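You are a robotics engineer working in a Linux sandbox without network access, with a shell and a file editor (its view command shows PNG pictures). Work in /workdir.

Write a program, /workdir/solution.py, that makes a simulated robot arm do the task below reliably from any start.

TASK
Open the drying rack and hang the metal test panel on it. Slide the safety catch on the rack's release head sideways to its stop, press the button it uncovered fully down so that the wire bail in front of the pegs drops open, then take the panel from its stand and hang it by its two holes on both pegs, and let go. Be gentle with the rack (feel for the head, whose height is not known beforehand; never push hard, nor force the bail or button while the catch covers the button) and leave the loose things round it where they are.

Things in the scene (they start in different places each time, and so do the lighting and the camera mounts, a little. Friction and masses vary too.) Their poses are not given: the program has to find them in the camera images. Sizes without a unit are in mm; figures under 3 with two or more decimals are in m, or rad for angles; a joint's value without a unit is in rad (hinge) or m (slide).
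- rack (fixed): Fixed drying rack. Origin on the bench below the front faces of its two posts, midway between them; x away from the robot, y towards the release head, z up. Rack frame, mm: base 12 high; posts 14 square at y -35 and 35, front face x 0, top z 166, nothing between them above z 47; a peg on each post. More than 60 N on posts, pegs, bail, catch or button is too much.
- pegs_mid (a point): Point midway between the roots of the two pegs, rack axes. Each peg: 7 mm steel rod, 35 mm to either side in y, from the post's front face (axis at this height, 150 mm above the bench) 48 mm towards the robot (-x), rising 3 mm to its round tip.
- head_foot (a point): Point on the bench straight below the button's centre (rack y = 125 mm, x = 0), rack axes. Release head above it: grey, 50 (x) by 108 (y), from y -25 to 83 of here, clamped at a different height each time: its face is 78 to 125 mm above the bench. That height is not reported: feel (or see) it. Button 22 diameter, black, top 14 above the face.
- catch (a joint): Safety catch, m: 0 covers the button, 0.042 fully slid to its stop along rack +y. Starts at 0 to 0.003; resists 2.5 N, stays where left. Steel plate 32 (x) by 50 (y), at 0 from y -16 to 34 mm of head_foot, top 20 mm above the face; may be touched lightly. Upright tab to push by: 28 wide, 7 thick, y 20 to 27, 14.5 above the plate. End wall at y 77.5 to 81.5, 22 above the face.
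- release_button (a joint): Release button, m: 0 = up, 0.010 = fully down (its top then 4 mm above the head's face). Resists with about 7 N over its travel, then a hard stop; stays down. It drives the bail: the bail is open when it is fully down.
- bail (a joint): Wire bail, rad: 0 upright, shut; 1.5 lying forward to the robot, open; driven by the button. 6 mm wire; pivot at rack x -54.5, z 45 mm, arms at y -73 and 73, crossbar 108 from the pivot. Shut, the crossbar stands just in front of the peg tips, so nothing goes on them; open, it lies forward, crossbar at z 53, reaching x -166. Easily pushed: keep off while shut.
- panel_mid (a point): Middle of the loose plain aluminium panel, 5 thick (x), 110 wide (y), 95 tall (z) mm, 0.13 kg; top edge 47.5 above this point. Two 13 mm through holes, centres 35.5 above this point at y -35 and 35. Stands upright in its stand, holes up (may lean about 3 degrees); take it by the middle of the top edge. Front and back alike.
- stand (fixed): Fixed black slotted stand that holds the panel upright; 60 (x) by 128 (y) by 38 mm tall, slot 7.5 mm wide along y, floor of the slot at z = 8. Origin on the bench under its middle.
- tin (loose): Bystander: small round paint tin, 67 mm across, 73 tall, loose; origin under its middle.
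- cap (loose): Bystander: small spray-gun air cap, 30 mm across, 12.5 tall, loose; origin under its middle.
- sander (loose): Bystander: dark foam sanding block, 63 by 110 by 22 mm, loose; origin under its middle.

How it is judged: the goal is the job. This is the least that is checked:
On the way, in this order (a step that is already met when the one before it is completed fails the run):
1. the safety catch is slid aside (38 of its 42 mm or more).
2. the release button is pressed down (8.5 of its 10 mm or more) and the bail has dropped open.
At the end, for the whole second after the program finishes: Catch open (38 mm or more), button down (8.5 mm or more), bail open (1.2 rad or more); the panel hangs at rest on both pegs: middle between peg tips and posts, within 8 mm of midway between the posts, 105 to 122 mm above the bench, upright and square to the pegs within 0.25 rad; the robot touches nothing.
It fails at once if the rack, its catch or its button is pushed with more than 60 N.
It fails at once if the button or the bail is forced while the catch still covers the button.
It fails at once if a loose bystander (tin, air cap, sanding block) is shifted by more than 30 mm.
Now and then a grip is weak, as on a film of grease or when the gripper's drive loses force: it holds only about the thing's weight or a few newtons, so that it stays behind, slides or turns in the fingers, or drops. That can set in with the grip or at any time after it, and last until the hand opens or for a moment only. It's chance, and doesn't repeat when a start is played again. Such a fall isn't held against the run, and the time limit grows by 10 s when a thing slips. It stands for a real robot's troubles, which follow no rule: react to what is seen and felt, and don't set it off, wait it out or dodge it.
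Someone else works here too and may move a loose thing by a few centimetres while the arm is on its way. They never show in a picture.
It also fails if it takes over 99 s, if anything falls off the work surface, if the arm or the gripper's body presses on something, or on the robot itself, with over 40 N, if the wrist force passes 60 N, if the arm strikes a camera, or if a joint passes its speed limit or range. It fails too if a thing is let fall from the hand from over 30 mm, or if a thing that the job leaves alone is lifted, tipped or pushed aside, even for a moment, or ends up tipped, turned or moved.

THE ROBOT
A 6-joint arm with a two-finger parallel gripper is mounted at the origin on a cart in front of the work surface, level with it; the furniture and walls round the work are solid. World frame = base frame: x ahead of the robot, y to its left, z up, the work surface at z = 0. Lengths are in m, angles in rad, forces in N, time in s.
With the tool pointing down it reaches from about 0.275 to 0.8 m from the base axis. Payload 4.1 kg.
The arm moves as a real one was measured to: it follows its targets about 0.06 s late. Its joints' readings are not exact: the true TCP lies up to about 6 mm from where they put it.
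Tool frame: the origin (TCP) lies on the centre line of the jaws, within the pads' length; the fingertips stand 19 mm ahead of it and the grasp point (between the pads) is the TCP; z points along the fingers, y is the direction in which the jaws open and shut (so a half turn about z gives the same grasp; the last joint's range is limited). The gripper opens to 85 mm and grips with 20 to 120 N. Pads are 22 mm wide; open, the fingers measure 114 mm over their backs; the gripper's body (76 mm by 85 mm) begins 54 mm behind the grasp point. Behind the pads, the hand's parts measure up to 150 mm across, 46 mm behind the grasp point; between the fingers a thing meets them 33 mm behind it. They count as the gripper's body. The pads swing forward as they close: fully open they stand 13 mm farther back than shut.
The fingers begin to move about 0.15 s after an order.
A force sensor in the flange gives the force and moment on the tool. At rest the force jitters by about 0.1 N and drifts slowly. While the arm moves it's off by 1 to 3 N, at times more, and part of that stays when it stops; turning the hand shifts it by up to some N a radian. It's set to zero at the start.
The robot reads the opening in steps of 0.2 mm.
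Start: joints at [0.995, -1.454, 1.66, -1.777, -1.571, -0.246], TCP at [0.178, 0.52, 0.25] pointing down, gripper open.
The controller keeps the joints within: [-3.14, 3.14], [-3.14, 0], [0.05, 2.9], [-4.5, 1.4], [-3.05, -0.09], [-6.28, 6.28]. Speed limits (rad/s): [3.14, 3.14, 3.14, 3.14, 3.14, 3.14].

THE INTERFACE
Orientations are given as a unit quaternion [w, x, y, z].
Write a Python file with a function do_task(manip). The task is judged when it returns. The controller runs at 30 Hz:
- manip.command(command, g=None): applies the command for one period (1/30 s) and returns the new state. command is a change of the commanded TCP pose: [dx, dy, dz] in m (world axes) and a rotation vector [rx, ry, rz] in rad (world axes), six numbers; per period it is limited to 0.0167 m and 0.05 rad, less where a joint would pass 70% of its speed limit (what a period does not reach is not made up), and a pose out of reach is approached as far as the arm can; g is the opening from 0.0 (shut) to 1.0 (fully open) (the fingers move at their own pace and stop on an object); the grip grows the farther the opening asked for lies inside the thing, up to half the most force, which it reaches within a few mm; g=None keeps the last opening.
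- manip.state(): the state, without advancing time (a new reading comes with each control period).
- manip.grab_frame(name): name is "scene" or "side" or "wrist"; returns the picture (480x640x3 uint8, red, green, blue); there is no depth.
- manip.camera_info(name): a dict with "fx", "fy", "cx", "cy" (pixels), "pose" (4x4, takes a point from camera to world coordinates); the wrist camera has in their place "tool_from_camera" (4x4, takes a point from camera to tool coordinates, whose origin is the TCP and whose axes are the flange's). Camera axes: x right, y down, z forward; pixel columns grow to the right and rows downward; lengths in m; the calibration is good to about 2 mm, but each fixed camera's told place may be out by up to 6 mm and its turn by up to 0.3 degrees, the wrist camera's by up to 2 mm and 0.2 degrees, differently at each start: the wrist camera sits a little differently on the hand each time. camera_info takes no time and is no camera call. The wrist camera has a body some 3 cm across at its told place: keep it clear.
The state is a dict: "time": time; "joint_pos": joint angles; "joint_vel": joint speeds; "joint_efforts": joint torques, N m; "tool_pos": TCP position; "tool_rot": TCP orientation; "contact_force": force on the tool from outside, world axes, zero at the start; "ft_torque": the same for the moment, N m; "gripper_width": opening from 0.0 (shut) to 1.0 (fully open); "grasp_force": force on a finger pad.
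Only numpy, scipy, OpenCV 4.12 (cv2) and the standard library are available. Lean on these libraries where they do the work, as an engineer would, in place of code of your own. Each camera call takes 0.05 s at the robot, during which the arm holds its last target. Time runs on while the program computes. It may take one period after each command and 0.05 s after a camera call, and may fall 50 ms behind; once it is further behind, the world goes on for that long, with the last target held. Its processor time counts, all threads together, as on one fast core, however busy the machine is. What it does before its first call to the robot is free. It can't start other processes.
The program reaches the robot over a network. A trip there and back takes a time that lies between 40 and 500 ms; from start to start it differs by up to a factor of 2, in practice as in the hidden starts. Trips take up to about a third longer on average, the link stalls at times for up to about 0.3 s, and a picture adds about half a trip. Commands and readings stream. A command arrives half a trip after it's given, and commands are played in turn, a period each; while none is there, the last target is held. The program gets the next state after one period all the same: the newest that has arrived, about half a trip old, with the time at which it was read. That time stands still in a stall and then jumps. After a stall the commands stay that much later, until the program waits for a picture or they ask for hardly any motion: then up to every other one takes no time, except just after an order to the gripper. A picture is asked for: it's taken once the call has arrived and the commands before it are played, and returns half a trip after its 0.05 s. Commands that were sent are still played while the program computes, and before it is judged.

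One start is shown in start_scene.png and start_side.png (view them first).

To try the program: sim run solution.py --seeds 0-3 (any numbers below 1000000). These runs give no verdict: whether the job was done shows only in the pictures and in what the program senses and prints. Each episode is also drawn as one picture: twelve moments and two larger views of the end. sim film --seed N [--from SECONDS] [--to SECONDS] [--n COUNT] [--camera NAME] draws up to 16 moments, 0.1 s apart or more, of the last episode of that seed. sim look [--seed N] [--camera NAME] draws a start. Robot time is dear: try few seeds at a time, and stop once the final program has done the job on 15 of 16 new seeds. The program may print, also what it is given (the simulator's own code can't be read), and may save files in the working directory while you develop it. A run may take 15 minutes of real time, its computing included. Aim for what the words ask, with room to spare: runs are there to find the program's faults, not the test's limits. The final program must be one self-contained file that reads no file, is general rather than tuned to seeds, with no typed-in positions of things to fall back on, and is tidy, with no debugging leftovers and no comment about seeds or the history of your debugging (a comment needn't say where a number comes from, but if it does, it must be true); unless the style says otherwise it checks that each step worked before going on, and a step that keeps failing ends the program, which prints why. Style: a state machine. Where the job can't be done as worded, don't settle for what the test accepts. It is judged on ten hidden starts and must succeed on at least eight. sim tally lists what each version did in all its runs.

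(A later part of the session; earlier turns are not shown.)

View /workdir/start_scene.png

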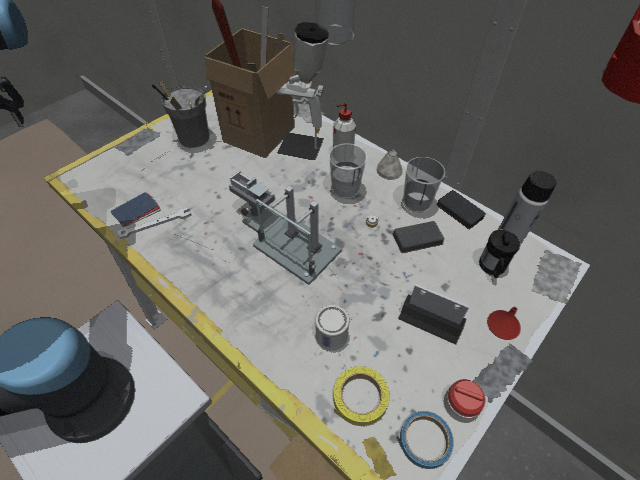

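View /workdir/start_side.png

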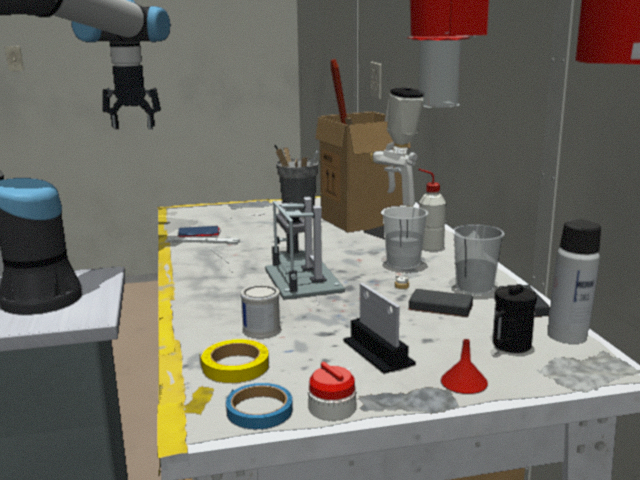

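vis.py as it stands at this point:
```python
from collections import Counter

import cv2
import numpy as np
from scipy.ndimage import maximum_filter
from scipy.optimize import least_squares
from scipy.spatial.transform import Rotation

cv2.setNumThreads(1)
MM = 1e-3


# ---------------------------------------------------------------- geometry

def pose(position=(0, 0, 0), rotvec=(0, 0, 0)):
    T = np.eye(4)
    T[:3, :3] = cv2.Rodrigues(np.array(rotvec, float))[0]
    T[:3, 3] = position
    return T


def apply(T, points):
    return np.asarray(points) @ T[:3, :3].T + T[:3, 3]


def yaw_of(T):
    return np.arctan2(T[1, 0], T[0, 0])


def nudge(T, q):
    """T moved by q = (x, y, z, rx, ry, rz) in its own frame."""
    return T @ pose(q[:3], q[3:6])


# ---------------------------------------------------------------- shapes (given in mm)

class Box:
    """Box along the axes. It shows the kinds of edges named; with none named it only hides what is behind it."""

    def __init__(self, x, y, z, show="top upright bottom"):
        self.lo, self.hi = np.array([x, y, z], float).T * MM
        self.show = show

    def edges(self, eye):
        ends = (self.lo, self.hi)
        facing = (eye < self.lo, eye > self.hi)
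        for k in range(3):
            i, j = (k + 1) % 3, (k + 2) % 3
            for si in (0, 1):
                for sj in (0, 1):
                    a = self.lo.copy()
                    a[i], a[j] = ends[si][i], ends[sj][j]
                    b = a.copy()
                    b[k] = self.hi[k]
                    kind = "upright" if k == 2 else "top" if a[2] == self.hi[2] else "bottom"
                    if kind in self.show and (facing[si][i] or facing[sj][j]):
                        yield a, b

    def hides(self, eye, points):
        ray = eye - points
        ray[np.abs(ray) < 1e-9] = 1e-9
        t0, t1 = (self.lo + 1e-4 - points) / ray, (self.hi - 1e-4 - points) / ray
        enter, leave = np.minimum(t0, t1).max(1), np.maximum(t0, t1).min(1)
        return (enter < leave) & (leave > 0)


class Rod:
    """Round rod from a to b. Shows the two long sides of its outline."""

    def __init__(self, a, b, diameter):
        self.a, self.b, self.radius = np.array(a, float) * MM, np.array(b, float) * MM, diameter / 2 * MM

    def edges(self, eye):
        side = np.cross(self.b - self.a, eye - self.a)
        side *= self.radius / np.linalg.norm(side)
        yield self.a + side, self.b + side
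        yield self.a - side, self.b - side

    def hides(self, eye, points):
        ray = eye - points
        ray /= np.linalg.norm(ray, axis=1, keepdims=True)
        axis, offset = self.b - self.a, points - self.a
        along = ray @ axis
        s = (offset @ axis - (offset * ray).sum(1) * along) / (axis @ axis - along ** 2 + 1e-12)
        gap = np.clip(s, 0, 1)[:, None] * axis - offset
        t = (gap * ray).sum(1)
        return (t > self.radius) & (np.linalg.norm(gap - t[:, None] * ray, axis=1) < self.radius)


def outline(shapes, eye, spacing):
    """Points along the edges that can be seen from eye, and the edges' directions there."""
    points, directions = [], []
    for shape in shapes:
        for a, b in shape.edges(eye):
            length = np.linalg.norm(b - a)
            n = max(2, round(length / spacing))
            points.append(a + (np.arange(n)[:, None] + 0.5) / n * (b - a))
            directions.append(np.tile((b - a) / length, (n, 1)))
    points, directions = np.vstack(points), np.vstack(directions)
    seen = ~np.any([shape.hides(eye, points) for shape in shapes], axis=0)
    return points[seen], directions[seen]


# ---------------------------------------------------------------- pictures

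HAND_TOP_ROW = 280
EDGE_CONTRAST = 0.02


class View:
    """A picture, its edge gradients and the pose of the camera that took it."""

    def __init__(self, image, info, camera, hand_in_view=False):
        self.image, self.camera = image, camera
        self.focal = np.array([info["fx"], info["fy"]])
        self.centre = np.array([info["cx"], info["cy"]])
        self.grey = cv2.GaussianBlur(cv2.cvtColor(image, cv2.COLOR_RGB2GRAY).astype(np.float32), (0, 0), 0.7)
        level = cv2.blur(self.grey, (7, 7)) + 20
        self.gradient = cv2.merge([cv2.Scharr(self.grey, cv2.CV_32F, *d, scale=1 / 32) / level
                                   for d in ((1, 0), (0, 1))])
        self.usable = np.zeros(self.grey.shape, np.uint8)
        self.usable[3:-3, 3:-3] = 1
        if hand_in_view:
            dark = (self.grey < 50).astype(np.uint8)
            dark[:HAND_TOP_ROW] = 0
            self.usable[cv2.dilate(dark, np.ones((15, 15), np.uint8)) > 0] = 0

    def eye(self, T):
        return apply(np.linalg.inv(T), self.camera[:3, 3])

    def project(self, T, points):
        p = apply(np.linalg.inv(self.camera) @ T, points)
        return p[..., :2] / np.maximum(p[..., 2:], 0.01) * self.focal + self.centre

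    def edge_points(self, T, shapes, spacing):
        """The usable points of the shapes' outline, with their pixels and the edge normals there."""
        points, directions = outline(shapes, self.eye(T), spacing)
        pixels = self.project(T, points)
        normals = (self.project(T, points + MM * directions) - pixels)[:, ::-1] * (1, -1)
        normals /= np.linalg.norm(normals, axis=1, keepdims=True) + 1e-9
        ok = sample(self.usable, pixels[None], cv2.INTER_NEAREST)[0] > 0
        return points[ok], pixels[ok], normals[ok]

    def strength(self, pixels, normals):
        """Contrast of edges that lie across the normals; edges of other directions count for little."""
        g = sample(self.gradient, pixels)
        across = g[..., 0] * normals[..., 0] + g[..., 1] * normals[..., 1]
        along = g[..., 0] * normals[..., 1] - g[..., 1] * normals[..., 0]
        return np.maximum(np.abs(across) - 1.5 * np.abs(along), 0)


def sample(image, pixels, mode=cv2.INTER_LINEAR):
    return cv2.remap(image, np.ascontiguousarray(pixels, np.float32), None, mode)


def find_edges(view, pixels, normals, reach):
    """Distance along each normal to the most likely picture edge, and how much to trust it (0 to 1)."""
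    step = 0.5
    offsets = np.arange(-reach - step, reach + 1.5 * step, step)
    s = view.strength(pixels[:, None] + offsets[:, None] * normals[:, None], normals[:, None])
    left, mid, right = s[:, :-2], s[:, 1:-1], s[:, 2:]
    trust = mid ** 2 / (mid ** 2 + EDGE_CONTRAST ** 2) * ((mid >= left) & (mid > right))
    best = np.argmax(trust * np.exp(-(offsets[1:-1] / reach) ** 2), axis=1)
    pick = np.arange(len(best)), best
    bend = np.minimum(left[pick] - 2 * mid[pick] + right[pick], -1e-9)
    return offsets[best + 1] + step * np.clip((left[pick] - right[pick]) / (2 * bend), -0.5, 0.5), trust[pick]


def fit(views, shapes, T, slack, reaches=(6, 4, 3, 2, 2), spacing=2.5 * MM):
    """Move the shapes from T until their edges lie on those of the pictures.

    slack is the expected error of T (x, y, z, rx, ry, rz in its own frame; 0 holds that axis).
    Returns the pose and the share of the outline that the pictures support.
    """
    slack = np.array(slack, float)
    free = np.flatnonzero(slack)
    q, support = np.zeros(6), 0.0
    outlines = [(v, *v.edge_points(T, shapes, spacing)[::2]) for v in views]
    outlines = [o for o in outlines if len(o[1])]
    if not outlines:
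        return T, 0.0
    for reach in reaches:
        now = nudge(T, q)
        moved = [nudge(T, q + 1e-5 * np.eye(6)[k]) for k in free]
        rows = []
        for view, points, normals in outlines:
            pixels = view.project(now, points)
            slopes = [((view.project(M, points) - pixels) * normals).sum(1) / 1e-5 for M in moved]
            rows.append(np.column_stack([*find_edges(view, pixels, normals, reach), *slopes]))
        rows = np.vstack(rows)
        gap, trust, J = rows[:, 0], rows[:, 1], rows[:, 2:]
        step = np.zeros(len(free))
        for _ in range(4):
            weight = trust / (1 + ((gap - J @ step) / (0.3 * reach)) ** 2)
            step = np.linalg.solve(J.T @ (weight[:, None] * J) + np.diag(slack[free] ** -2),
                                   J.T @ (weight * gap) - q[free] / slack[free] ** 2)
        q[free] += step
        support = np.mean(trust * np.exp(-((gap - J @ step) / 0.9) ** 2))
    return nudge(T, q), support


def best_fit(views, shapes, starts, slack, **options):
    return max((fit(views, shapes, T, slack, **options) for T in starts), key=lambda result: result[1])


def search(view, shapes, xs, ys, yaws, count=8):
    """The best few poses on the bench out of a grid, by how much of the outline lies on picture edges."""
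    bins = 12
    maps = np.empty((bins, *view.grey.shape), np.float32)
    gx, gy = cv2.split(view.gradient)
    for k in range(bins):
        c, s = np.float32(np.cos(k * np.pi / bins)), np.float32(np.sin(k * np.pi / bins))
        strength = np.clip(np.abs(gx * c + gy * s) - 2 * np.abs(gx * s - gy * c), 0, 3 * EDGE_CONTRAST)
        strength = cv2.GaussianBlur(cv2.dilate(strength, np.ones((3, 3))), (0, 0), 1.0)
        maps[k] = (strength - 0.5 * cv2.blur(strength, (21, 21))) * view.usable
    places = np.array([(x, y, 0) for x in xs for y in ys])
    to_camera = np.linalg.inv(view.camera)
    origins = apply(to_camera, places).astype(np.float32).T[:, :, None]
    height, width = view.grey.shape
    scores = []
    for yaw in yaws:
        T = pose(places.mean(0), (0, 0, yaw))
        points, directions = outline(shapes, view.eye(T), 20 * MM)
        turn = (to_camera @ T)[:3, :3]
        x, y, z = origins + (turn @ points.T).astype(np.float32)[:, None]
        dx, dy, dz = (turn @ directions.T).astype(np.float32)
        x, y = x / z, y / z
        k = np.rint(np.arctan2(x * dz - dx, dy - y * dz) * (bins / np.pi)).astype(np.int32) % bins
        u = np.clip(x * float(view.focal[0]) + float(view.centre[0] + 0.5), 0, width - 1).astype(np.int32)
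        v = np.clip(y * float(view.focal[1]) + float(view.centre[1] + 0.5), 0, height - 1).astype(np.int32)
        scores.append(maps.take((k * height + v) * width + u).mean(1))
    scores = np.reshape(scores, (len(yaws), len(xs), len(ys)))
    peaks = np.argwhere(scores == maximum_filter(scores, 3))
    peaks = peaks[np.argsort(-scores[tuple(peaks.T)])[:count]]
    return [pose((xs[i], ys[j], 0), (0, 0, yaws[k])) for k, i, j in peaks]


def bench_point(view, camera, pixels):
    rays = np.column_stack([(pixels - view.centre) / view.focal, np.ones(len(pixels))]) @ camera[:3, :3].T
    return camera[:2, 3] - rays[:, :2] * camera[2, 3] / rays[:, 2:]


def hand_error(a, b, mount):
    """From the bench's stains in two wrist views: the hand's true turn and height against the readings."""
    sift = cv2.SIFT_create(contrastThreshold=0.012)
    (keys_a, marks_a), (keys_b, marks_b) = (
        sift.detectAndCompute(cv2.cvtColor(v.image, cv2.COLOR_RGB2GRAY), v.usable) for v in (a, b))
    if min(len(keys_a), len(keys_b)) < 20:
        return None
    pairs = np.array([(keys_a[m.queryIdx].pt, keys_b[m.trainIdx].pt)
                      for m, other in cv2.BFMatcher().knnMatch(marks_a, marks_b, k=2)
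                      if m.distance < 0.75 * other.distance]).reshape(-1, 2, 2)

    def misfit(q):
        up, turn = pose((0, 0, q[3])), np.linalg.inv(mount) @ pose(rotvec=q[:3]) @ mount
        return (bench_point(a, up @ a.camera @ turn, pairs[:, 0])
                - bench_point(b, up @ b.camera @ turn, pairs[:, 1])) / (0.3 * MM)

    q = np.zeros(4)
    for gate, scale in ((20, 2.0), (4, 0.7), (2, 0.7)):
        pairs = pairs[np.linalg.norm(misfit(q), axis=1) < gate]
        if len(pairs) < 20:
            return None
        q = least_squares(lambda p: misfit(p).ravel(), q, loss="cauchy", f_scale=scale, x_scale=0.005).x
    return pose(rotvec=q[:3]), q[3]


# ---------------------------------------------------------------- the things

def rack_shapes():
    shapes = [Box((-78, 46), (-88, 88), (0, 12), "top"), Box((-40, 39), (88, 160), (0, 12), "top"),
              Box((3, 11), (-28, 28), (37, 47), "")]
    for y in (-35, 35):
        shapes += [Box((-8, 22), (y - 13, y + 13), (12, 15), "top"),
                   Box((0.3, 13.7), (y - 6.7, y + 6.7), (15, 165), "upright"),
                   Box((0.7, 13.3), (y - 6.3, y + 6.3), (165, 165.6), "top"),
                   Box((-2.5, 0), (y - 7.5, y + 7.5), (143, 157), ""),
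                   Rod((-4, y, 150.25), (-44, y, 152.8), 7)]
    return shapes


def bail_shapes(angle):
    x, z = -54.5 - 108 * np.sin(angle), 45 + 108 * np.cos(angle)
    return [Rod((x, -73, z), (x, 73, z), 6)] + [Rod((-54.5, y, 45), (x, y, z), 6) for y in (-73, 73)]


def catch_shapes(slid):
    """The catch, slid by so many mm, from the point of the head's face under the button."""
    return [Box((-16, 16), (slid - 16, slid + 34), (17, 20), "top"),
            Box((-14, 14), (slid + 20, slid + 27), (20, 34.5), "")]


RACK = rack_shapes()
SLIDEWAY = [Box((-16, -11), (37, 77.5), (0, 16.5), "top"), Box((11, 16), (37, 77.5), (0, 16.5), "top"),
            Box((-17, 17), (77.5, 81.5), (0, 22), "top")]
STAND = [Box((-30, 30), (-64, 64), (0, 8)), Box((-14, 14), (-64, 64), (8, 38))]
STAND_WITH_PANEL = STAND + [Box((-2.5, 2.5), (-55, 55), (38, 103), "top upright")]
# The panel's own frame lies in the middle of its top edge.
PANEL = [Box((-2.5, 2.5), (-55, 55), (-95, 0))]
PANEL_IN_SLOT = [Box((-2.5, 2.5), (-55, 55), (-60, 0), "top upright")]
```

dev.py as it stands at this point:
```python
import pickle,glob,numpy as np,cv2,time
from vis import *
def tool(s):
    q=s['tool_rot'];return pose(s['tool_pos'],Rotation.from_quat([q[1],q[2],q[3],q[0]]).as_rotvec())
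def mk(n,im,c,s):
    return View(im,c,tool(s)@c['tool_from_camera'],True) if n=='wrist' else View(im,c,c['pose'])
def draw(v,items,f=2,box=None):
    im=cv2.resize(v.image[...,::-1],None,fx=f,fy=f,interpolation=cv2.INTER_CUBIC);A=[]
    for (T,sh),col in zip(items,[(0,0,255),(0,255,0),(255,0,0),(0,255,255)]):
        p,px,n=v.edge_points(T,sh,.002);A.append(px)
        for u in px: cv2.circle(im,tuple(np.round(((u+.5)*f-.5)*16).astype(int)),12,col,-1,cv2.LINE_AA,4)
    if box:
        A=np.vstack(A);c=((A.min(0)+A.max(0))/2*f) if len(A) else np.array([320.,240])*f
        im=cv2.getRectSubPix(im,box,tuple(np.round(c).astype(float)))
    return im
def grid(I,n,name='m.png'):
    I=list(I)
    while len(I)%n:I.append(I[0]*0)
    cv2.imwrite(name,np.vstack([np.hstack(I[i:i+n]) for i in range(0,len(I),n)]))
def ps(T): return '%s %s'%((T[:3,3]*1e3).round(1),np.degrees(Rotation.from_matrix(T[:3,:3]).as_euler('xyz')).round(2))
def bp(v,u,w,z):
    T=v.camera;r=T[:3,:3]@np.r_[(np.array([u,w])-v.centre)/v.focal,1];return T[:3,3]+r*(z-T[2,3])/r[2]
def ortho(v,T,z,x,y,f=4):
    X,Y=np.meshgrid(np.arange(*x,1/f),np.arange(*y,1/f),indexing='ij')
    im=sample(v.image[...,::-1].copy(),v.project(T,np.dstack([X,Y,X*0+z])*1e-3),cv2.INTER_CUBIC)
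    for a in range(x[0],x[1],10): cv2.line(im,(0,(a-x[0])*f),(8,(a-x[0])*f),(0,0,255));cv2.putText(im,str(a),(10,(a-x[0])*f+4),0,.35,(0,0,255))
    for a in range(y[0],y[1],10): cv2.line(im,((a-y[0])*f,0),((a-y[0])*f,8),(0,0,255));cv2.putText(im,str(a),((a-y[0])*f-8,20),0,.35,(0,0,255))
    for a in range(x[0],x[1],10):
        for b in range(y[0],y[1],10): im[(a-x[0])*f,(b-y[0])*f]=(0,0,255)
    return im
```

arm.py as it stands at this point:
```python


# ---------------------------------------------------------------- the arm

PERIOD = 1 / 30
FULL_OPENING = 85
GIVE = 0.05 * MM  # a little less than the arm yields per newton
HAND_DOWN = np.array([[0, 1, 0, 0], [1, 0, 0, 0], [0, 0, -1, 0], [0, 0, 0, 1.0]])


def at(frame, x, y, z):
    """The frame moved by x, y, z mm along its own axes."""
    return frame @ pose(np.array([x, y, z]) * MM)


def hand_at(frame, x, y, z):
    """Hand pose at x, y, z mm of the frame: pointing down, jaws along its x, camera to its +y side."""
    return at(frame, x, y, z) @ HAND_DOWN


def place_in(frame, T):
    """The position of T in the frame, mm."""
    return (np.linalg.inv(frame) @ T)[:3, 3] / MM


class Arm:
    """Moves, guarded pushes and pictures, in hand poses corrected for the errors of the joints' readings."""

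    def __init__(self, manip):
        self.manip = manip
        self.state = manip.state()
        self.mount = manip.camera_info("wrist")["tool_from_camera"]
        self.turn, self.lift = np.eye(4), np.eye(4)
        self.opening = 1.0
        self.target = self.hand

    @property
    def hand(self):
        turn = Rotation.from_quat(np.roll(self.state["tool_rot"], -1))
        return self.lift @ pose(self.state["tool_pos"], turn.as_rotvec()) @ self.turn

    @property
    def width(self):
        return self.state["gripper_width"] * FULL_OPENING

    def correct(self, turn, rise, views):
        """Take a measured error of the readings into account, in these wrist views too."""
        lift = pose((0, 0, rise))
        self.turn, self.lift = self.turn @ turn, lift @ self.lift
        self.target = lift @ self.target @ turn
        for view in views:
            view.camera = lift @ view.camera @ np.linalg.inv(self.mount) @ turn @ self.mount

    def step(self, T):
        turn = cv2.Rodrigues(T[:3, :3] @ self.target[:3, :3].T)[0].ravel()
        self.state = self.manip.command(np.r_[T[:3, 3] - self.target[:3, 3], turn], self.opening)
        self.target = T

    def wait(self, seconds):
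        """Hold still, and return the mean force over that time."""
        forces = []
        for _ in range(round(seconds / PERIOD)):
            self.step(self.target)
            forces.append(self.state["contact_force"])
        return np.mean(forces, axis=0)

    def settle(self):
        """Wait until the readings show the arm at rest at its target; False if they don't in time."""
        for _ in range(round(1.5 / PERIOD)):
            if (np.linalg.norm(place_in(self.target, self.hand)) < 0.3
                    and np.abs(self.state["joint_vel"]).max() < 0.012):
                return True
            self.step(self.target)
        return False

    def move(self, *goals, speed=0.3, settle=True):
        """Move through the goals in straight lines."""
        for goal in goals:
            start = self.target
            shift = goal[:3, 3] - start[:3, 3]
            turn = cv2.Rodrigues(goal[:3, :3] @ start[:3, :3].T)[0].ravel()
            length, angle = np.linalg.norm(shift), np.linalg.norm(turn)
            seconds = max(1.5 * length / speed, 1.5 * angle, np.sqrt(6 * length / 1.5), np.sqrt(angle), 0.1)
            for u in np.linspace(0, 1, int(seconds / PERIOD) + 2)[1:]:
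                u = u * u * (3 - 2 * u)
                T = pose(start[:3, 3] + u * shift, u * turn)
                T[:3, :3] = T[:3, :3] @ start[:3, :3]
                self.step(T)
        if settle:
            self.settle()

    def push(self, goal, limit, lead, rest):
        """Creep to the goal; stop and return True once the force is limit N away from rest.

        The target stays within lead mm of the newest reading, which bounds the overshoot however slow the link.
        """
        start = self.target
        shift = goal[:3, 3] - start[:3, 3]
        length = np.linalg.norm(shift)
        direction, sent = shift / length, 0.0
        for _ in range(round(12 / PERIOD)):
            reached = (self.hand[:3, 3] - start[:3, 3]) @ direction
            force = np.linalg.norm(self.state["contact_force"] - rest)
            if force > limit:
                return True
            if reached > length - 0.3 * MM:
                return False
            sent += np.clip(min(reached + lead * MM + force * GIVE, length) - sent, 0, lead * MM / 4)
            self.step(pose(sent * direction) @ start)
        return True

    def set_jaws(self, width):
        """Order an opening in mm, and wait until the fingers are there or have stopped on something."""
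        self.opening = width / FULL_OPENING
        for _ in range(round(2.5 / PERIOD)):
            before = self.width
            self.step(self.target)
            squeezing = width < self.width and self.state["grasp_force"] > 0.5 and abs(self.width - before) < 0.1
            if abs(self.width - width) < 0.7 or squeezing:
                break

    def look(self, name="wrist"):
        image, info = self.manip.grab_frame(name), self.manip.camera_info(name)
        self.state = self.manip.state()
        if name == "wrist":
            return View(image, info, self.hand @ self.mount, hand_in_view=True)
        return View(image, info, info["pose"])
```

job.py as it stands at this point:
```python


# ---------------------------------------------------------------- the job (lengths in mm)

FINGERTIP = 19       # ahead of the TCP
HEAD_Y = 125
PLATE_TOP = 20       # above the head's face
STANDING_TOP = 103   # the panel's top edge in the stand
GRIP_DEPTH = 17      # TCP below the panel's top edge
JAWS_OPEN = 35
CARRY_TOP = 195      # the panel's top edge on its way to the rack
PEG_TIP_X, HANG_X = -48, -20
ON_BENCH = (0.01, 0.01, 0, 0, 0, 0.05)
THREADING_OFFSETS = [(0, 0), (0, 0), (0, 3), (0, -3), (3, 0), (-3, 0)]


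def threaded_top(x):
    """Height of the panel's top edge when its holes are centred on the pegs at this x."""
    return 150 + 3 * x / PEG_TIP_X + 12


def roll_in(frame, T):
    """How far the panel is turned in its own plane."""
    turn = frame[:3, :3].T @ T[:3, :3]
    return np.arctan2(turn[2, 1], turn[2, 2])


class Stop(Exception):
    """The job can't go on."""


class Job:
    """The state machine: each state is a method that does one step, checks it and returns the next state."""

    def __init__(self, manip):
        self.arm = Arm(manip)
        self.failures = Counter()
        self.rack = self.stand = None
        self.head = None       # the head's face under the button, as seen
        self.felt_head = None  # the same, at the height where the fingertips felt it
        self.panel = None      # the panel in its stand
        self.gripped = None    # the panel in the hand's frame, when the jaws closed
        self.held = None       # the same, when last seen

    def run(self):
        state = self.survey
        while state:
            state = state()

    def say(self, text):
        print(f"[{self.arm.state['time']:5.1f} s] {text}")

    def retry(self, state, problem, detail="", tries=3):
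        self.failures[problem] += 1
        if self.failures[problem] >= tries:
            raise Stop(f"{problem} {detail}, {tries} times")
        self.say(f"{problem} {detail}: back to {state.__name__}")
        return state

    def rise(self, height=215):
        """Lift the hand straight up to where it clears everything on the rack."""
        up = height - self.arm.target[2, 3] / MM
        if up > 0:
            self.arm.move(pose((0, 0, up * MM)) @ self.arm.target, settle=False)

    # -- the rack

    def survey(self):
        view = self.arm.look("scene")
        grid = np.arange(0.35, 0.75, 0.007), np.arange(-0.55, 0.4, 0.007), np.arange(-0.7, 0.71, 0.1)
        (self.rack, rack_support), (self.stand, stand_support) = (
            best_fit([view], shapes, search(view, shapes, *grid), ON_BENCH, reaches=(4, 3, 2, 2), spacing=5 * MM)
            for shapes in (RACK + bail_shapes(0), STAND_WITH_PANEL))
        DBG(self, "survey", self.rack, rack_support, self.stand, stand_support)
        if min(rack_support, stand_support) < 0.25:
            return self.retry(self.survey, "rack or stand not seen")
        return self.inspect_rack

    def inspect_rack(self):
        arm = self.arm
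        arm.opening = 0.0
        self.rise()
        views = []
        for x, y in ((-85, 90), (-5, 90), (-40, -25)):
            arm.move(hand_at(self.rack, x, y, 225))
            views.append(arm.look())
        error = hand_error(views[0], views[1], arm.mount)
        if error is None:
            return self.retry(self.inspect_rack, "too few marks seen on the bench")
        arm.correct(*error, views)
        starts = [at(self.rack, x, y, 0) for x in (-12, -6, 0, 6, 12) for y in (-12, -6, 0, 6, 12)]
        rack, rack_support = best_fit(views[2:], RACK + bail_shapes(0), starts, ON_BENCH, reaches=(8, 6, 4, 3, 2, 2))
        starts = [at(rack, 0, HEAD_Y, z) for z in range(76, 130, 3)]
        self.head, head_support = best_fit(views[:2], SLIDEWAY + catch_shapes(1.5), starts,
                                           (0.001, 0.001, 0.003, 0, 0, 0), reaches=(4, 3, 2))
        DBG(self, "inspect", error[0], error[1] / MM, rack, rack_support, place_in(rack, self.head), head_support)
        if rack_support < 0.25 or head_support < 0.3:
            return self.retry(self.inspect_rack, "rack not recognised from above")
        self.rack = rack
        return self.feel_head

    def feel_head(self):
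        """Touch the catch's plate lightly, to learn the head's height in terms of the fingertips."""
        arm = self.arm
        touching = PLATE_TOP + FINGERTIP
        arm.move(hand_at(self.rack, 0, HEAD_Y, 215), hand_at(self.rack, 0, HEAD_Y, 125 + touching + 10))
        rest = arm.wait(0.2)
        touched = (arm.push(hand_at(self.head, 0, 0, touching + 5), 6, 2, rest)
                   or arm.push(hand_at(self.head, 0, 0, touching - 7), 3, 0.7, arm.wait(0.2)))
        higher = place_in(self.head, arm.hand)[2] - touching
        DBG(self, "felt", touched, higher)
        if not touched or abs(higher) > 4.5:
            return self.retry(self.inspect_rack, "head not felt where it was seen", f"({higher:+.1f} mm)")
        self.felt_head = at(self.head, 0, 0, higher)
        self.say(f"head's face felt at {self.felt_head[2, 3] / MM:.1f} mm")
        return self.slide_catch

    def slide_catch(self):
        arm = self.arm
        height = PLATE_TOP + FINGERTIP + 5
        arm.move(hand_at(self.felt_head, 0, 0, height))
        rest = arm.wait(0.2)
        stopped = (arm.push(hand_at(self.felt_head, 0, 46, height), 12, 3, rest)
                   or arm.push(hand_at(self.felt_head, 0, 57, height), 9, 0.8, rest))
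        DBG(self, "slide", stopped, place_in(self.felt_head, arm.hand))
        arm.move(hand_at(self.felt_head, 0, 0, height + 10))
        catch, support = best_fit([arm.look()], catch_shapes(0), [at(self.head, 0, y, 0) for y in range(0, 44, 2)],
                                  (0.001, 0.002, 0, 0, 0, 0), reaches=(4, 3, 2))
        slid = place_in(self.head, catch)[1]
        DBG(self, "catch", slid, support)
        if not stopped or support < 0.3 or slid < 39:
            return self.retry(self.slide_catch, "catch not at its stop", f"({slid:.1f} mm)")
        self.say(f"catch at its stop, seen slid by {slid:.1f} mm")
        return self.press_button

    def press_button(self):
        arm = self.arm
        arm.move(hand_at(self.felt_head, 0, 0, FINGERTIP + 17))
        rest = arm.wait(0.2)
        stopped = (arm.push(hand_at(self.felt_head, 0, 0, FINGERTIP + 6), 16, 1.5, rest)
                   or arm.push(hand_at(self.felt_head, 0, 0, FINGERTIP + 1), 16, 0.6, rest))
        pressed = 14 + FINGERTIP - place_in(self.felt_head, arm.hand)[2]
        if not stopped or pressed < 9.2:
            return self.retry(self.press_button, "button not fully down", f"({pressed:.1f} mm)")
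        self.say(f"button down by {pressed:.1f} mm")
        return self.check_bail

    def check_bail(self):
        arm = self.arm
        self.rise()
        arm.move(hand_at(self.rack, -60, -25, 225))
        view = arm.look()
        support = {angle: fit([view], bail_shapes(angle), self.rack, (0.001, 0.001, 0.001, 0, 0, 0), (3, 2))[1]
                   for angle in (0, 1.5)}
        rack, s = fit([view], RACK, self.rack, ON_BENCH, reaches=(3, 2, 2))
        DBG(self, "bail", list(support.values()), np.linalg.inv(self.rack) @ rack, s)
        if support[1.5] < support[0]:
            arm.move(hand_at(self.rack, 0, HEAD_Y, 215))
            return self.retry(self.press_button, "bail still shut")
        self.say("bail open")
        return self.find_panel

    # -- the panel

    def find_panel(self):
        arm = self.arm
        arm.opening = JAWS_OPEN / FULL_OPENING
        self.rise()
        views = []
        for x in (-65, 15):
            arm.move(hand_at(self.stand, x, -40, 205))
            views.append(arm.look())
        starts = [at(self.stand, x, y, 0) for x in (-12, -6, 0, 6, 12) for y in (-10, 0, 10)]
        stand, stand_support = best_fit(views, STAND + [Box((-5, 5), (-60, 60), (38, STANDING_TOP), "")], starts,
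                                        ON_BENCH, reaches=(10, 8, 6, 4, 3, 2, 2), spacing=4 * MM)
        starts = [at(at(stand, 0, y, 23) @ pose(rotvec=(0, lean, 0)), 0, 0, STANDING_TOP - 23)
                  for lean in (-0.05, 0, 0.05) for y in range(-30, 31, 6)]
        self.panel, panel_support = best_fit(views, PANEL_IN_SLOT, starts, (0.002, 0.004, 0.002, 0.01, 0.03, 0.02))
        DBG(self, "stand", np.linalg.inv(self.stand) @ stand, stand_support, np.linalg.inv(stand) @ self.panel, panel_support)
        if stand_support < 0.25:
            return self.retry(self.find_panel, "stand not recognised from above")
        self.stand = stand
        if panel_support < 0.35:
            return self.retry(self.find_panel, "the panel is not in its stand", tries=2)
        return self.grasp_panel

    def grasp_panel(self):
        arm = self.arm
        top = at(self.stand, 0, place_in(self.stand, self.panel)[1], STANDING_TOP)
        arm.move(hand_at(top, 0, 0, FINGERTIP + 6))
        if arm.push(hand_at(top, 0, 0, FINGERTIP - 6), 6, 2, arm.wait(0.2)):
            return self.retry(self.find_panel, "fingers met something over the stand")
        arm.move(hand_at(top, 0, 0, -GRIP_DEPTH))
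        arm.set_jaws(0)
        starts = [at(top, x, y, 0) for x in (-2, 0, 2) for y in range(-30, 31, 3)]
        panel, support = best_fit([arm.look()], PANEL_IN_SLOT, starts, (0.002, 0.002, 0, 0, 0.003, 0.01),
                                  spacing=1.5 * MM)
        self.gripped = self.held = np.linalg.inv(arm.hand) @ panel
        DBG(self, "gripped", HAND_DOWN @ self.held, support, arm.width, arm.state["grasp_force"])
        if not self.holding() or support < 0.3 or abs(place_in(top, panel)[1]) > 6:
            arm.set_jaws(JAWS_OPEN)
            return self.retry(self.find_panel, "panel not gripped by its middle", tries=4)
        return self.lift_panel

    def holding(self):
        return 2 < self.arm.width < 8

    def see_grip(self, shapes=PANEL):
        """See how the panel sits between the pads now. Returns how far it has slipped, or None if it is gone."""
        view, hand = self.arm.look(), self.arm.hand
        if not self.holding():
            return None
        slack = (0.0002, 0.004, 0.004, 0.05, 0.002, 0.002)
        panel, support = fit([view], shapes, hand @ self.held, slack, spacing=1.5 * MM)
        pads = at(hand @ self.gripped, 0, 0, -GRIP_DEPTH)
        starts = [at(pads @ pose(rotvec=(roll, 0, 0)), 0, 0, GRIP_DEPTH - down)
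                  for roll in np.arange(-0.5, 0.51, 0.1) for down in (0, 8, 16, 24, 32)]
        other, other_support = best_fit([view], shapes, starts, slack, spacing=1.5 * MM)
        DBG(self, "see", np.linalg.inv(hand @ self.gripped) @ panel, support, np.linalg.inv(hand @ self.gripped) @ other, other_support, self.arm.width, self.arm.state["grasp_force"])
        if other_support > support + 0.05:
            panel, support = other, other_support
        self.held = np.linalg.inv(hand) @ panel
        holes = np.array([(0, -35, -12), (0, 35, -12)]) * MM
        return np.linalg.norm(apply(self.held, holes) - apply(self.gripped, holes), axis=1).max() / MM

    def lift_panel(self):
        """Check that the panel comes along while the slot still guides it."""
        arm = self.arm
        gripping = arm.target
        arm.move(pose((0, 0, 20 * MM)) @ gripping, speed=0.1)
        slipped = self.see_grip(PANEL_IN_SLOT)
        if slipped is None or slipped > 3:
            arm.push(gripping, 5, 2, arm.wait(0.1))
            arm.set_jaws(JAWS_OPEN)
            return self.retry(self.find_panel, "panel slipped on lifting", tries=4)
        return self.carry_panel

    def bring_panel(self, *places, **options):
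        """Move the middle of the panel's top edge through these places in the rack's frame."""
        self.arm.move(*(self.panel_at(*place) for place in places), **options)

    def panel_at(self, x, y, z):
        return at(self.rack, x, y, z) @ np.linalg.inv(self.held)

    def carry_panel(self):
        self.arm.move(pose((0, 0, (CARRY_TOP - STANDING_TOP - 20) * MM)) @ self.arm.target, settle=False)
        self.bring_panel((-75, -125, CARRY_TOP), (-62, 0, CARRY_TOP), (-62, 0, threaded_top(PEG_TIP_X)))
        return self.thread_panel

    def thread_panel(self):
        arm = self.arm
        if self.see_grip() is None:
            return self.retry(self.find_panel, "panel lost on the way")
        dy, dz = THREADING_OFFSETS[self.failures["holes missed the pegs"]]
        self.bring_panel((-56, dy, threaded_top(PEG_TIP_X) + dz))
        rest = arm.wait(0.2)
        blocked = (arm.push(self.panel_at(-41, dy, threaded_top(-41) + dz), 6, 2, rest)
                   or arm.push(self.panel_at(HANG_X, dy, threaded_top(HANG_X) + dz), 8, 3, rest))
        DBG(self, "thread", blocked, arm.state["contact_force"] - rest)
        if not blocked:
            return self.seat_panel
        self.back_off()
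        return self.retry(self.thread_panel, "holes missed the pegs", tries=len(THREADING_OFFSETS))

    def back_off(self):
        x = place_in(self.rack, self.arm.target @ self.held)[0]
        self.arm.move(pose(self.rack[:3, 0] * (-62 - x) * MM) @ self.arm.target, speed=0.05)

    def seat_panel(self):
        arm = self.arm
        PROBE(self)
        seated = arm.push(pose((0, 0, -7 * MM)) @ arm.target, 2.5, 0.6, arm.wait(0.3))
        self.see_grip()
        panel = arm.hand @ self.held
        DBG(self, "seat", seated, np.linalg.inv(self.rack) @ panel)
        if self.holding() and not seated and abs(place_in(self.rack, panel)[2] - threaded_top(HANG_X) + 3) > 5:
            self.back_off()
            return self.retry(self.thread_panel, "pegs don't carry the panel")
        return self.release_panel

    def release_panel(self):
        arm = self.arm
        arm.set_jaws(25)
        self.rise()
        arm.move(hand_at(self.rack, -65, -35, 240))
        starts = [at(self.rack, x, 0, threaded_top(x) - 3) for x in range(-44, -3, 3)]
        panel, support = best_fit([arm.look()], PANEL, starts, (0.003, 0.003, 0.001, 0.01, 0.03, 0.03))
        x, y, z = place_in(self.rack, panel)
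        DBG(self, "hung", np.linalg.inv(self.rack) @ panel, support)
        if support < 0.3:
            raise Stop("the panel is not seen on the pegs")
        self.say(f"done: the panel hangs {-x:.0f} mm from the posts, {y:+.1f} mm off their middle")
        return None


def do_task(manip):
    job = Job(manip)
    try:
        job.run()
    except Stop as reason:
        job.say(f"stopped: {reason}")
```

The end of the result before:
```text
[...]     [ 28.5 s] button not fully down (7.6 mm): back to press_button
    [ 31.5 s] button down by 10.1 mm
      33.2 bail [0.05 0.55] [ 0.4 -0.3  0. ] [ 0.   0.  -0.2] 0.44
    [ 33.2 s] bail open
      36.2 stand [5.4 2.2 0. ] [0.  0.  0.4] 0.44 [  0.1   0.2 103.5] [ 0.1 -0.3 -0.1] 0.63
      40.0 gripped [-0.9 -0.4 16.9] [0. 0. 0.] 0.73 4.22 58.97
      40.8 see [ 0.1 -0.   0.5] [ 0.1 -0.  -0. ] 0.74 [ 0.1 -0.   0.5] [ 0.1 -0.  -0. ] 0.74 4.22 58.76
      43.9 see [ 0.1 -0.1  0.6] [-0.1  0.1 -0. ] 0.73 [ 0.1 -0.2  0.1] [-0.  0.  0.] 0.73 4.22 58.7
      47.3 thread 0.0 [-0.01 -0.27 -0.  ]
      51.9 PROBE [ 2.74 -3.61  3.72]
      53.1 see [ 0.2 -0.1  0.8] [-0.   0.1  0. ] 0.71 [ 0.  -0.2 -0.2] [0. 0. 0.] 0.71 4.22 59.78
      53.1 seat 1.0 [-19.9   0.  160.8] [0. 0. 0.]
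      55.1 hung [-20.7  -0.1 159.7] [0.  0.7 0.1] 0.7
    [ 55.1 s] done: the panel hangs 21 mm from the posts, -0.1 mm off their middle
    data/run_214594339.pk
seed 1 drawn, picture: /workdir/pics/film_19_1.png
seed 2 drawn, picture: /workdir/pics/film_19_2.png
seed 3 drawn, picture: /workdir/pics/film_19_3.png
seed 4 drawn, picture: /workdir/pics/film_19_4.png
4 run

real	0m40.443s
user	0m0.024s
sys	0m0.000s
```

```bash
cd /workdir; cat > t7.py <<'E'
from dev import *
np.set_printoptions(suppress=True,linewidth=200)
I=[]
for f,ks in(('214593698',(8,)),('214590117',(8,9,10,11)),('214589921',(8,9,10,11)),('214594339',(8,10,11))):
    S,L=pickle.load(open(f'data/run_{f}.pk','rb'))
    F=np.array([np.linalg.norm(l[2]['contact_force']) for l in L]);k=F.argmax();print(f,L[k][2]['time'],F[k-10:k+5].round(0))
    for k in ks:I.append(cv2.resize(S[k][1][110:410,190:350,::-1],None,fx=2,fy=2,interpolation=cv2.INTER_CUBIC))
grid(I,6)
E
python3 t7.py
```

View /workdir/m.png

```text
214593698 22.8667 [ 6.  6. 11. 13. 14. 16. 19. 21. 24. 27. 28. 10.  2.  2.  2.]
214590117 21.4167 [ 6.  9. 10. 12. 14. 15. 18. 21. 23. 25. 25.  8.  3.  3.  3.]
214589921 22.65 [ 6.  6.  6.  6. 10. 12. 14. 16. 18. 21. 24. 17.  1.  2.  1.]
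214594339 31.6 [ 6.  6.  8.  9. 11. 13. 15. 17. 19. 20. 21. 12.  2.  1.  2.]
```

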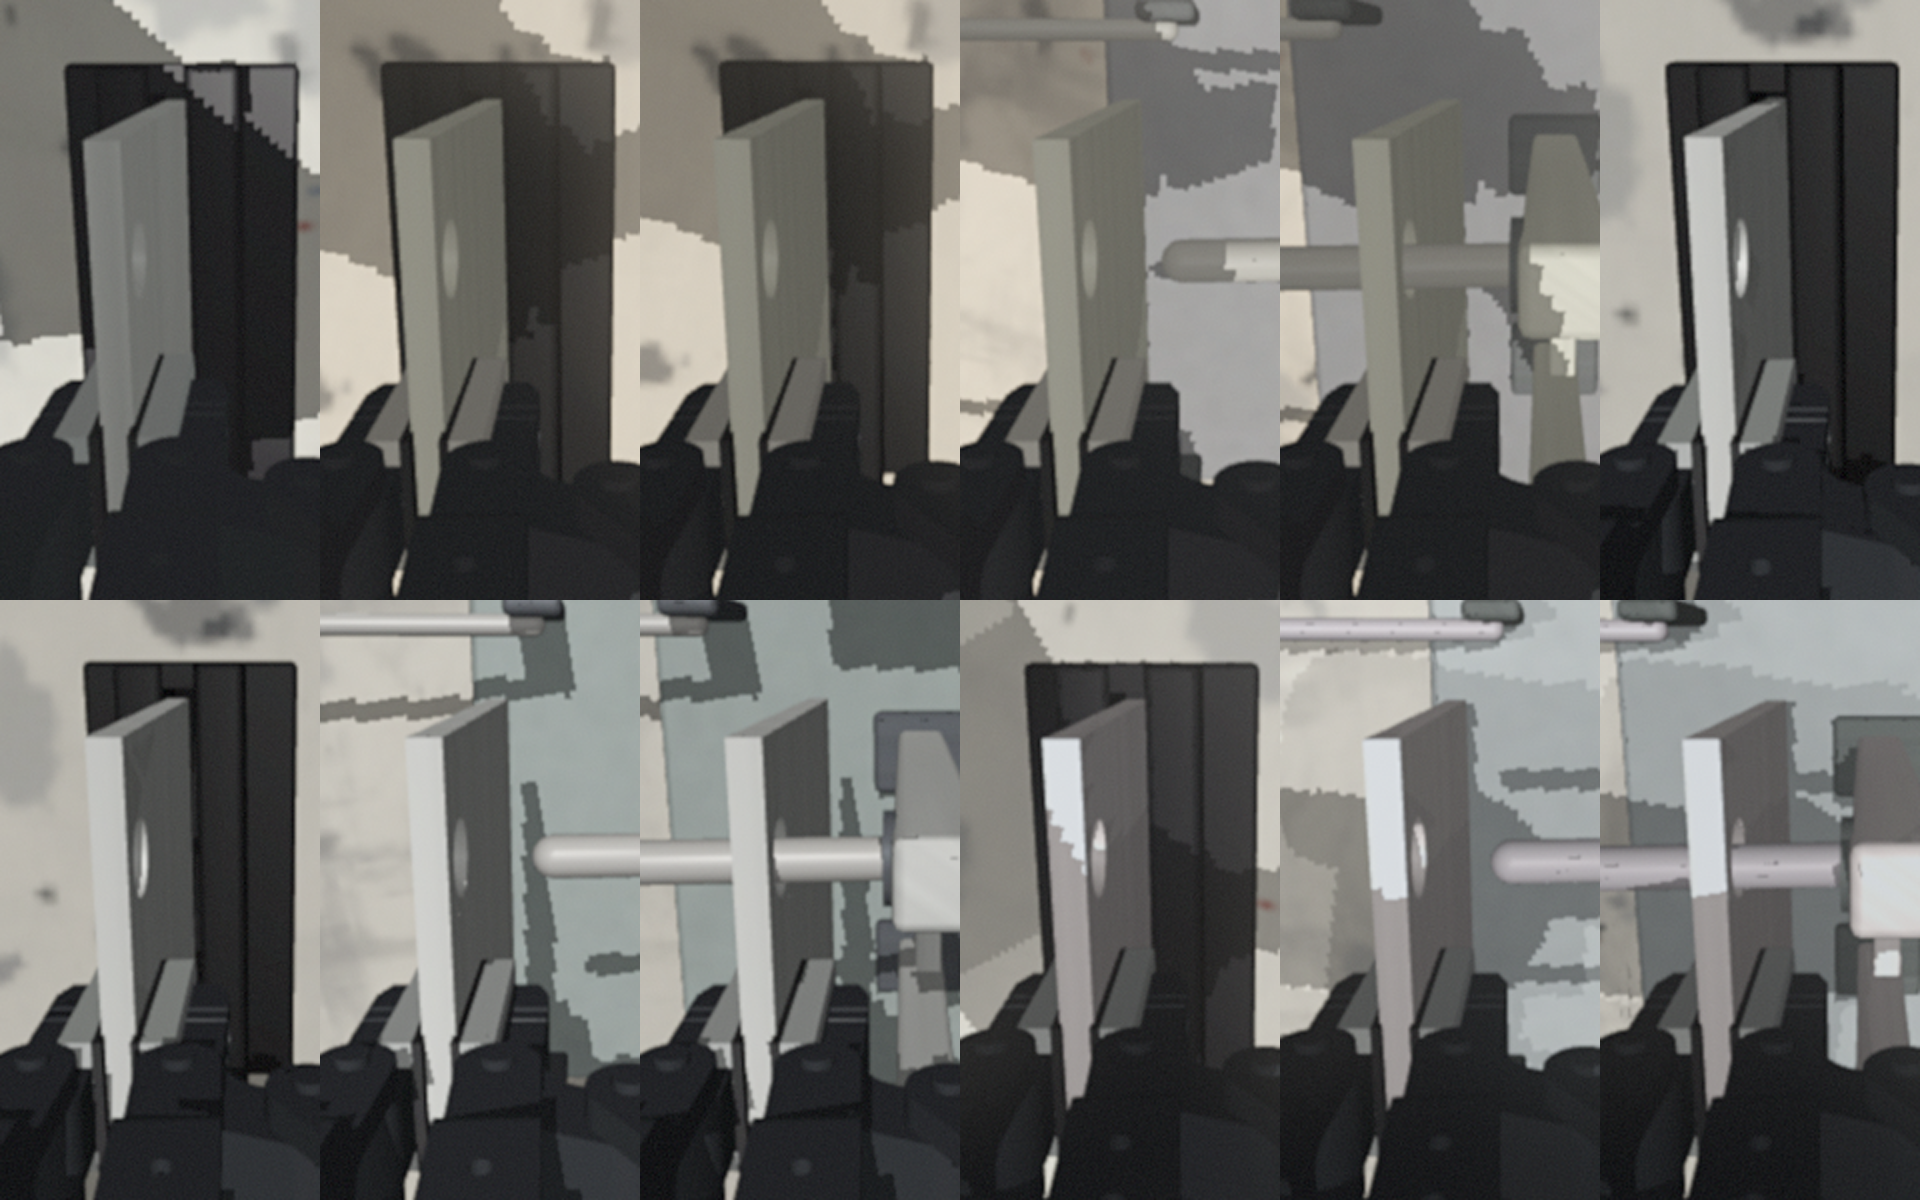

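```bash
cd /workdir; python3 - <<'E'
s=open('vis.py').read()
s=s.replace('''def outline(''','''class Hole:
    """Round hole through a plate that lies across the x axis. Shows its rim on the side facing the eye."""

    def __init__(self, y, z, diameter, thickness):
        angles = np.linspace(0, 2 * np.pi, 15)
        self.rim = np.column_stack([np.full(len(angles), thickness / 2), y + diameter / 2 * np.cos(angles),
                                    z + diameter / 2 * np.sin(angles)]) * MM

    def edges(self, eye):
        rim = self.rim * (np.sign(eye[0]), 1, 1)
        return zip(rim[:-1], rim[1:])

    def hides(self, eye, points):
        return np.zeros(len(points), bool)


def outline(''')
s=s.replace('''"""The usable points of the shapes' outline, with their pixels and the edge normals there."""
        points, directions = outline(shapes, self.eye(T), spacing)
''','''"""The usable points of the shapes' outline, the edge normals there, and weights for foreshortening."""
        points, directions = outline(shapes, self.eye(T), spacing)
        rays = points - self.eye(T)
        weights = np.linalg.norm(np.cross(rays, directions), axis=1) / np.linalg.norm(rays, axis=1)
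''').replace("return points[ok], pixels[ok], normals[ok]","return points[ok], normals[ok], weights[ok]")
s=s.replace("*v.edge_points(T, shapes, spacing)[::2])","*v.edge_points(T, shapes, spacing))")
s=s.replace("        return T, 0.0\n","        return T, 0.0\n    shares = np.concatenate([o[3] for o in outlines])\n")
s=s.replace("for view, points, normals in outlines","for view, points, normals, _ in outlines").replace("weight = trust / (1","weight = shares * trust / (1").replace("np.mean(trust * np.exp(-((gap - J @ step) / 0.9) ** 2))","np.average(trust * np.exp(-((gap - J @ step) / 0.9) ** 2), weights=shares)")
s=s.replace("n = max(2, round","n = max(1, round")
s=s.replace('''PANEL = [Box((-2.5, 2.5), (-55, 55), (-95, 0))]''','''HOLES = [Hole(y, -12, 13, 5) for y in (-35, 35)]
PANEL = [Box((-2.5, 2.5), (-55, 55), (-95, 0))] + HOLES''').replace('''(-60, 0), "top upright")]''','''(-60, 0), "top upright")] + HOLES''')
open('vis.py','w').write(s)
s=open('dev.py').read().replace("p,px,n=v.edge_points(T,sh,.002);","px=v.project(T,v.edge_points(T,sh,.002)[0]);");open('dev.py','w').write(s)
s=open('arm.py').read()
s=s.replace("GIVE = 0.05 * MM  # a little less than the arm yields per newton","GIVE = 0.04 * MM  # somewhat less than the arm yields per newton")
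s=s.replace("if reached > length - 0.3 * MM:","if sent > length - 1e-6 and reached > length - 0.3 * MM - 3 * force * GIVE:")
open('arm.py','w').write(s)
s=open('job.py').read()
s=s.replace("FINGERTIP + 6), 16, 1.5","FINGERTIP + 6), 14, 1.5").replace("FINGERTIP + 1), 16, 0.6","FINGERTIP + 1), 13, 0.5")
s=s.replace("touching + 5), 6, 2","touching + 6), 6, 2").replace("abs(higher) > 4.5","abs(higher) > 6")
open('job.py','w').write(s)
E
cat > t8.py <<'E'
from dev import *
np.set_printoptions(suppress=True,linewidth=200)
HD=np.array([[0, 1, 0, 0], [1, 0, 0, 0], [0, 0, -1, 0], [0, 0, 0, 1.0]])
for f,ks in(('214593698',(8,11)),('214590117',(8,9,10,11)),('214589921',(8,9,10,11)),('214594339',(8,9,10,11))):
    S,L=pickle.load(open(f'data/run_{f}.pk','rb'))
    for k in ks:
        n,im,c,s=S[k];v=View(im,c,HD@c['tool_from_camera'],True)
        if k==8 or f=='214593698':
            R=[fit([v],PANEL_IN_SLOT,pose((x*MM,y*MM,.017)),(0.002, 0.002, 0, 0, 0.003, 0.01),spacing=1.5*MM) for x in(-2,0,2) for y in range(-30,31,3)]
            G=max(R,key=lambda r:r[1])[0]
        else:
            pads=G@pose((0,0,-.017))
            R=[fit([v],PANEL if k>9 else PANEL_IN_SLOT,pads@pose(rotvec=(r,0,0))@pose((0,0,(17-d)*MM)),(0.0002, 0.004, 0.004, 0.05, 0.002, 0.002),spacing=1.5*MM) for r in np.arange(-.5,.51,.1) for d in(0,8,16,24,32)]
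        R.sort(key=lambda r:-r[1]);b=R[0];o=[r for r in R if abs(r[0]-b[0])[:3,3].max()>.002 or abs(r[0]-b[0])[:3,:3].max()>.04][0]
        print(f,k,ps(b[0]),round(b[1],2),'| next',ps(o[0]),round(o[1],2))
E
python3 t8.py
```

```text
214593698 8 [-0.8 -0.4 17. ] [0.   0.   0.15] 0.66 | next [-0.8  1.9 17. ] [-0.   -0.    0.14] 0.55
214593698 11 [-0.8 -0.1 17. ] [0.   0.   0.16] 0.67 | next [-0.8  2.1 17. ] [-0.   -0.    0.16] 0.55
214590117 8 [-2.3 -0.4 17. ] [ 0.   -0.04 -0.03] 0.82 | next [-2.3  1.7 17. ] [-0.   -0.02  0.01] 0.68
214590117 9 [-2.4 -0.5 16.2] [ 0.13 -0.05 -0.02] 0.71 | next [-2.3  0.6 17.8] [-2.77 -0.04  0.06] 0.59
214590117 10 [-2.4 -0.6 16.2] [ 0.13 -0.01  0.  ] 0.67 | next [-2.3  3.5 19.8] [-5.27 -0.04  0.06] 0.4
214590117 11 [-2.4 -0.5 16.7] [ 0.11 -0.01  0.  ] 0.57 | next [-2.3  1.  18.5] [-2.93 -0.01  0.08] 0.4
214589921 8 [-0.6 -0.1 17. ] [-0.   -0.05  0.  ] 0.68 | next [-0.6 -3.1 17. ] [-0.   -0.01  0.02] 0.53
214589921 9 [-0.5 -0.1 17.7] [ 0.13 -0.06 -0.04] 0.71 | next [-0.5  2.  18.4] [-1.87 -0.06  0.02] 0.59
214589921 10 [-0.6 -0.3 17.1] [ 0.08  0.09 -0.05] 0.75 | next [-0.6  2.2 17.5] [-1.88  0.06  0.04] 0.71
214589921 11 [-0.6 -0.2 17.4] [ 0.01  0.1  -0.04] 0.73 | next [-0.6  1.2 19.1] [-3.79  0.06  0.1 ] 0.55
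214594339 8 [-0.8 -0.3 17. ] [-0.   -0.02  0.12] 0.75 | next [-0.8  1.9 17. ] [-0.   -0.02  0.11] 0.56
214594339 9 [-0.7 -0.3 17.4] [ 0.02 -0.02  0.09] 0.75 | next [-0.8  0.8 18.7] [-2.68 -0.02  0.17] 0.63
214594339 10 [-0.8 -0.5 17.3] [-0.06  0.08  0.08] 0.77 | next [-0.8  0.6 18.4] [-2.69  0.06  0.17] 0.68
214594339 11 [-0.9 -0.5 16.9] [-0.05  0.05  0.12] 0.68 | next [-0.8  1.7 17.8] [-0.98  0.08  0.11] 0.6
```

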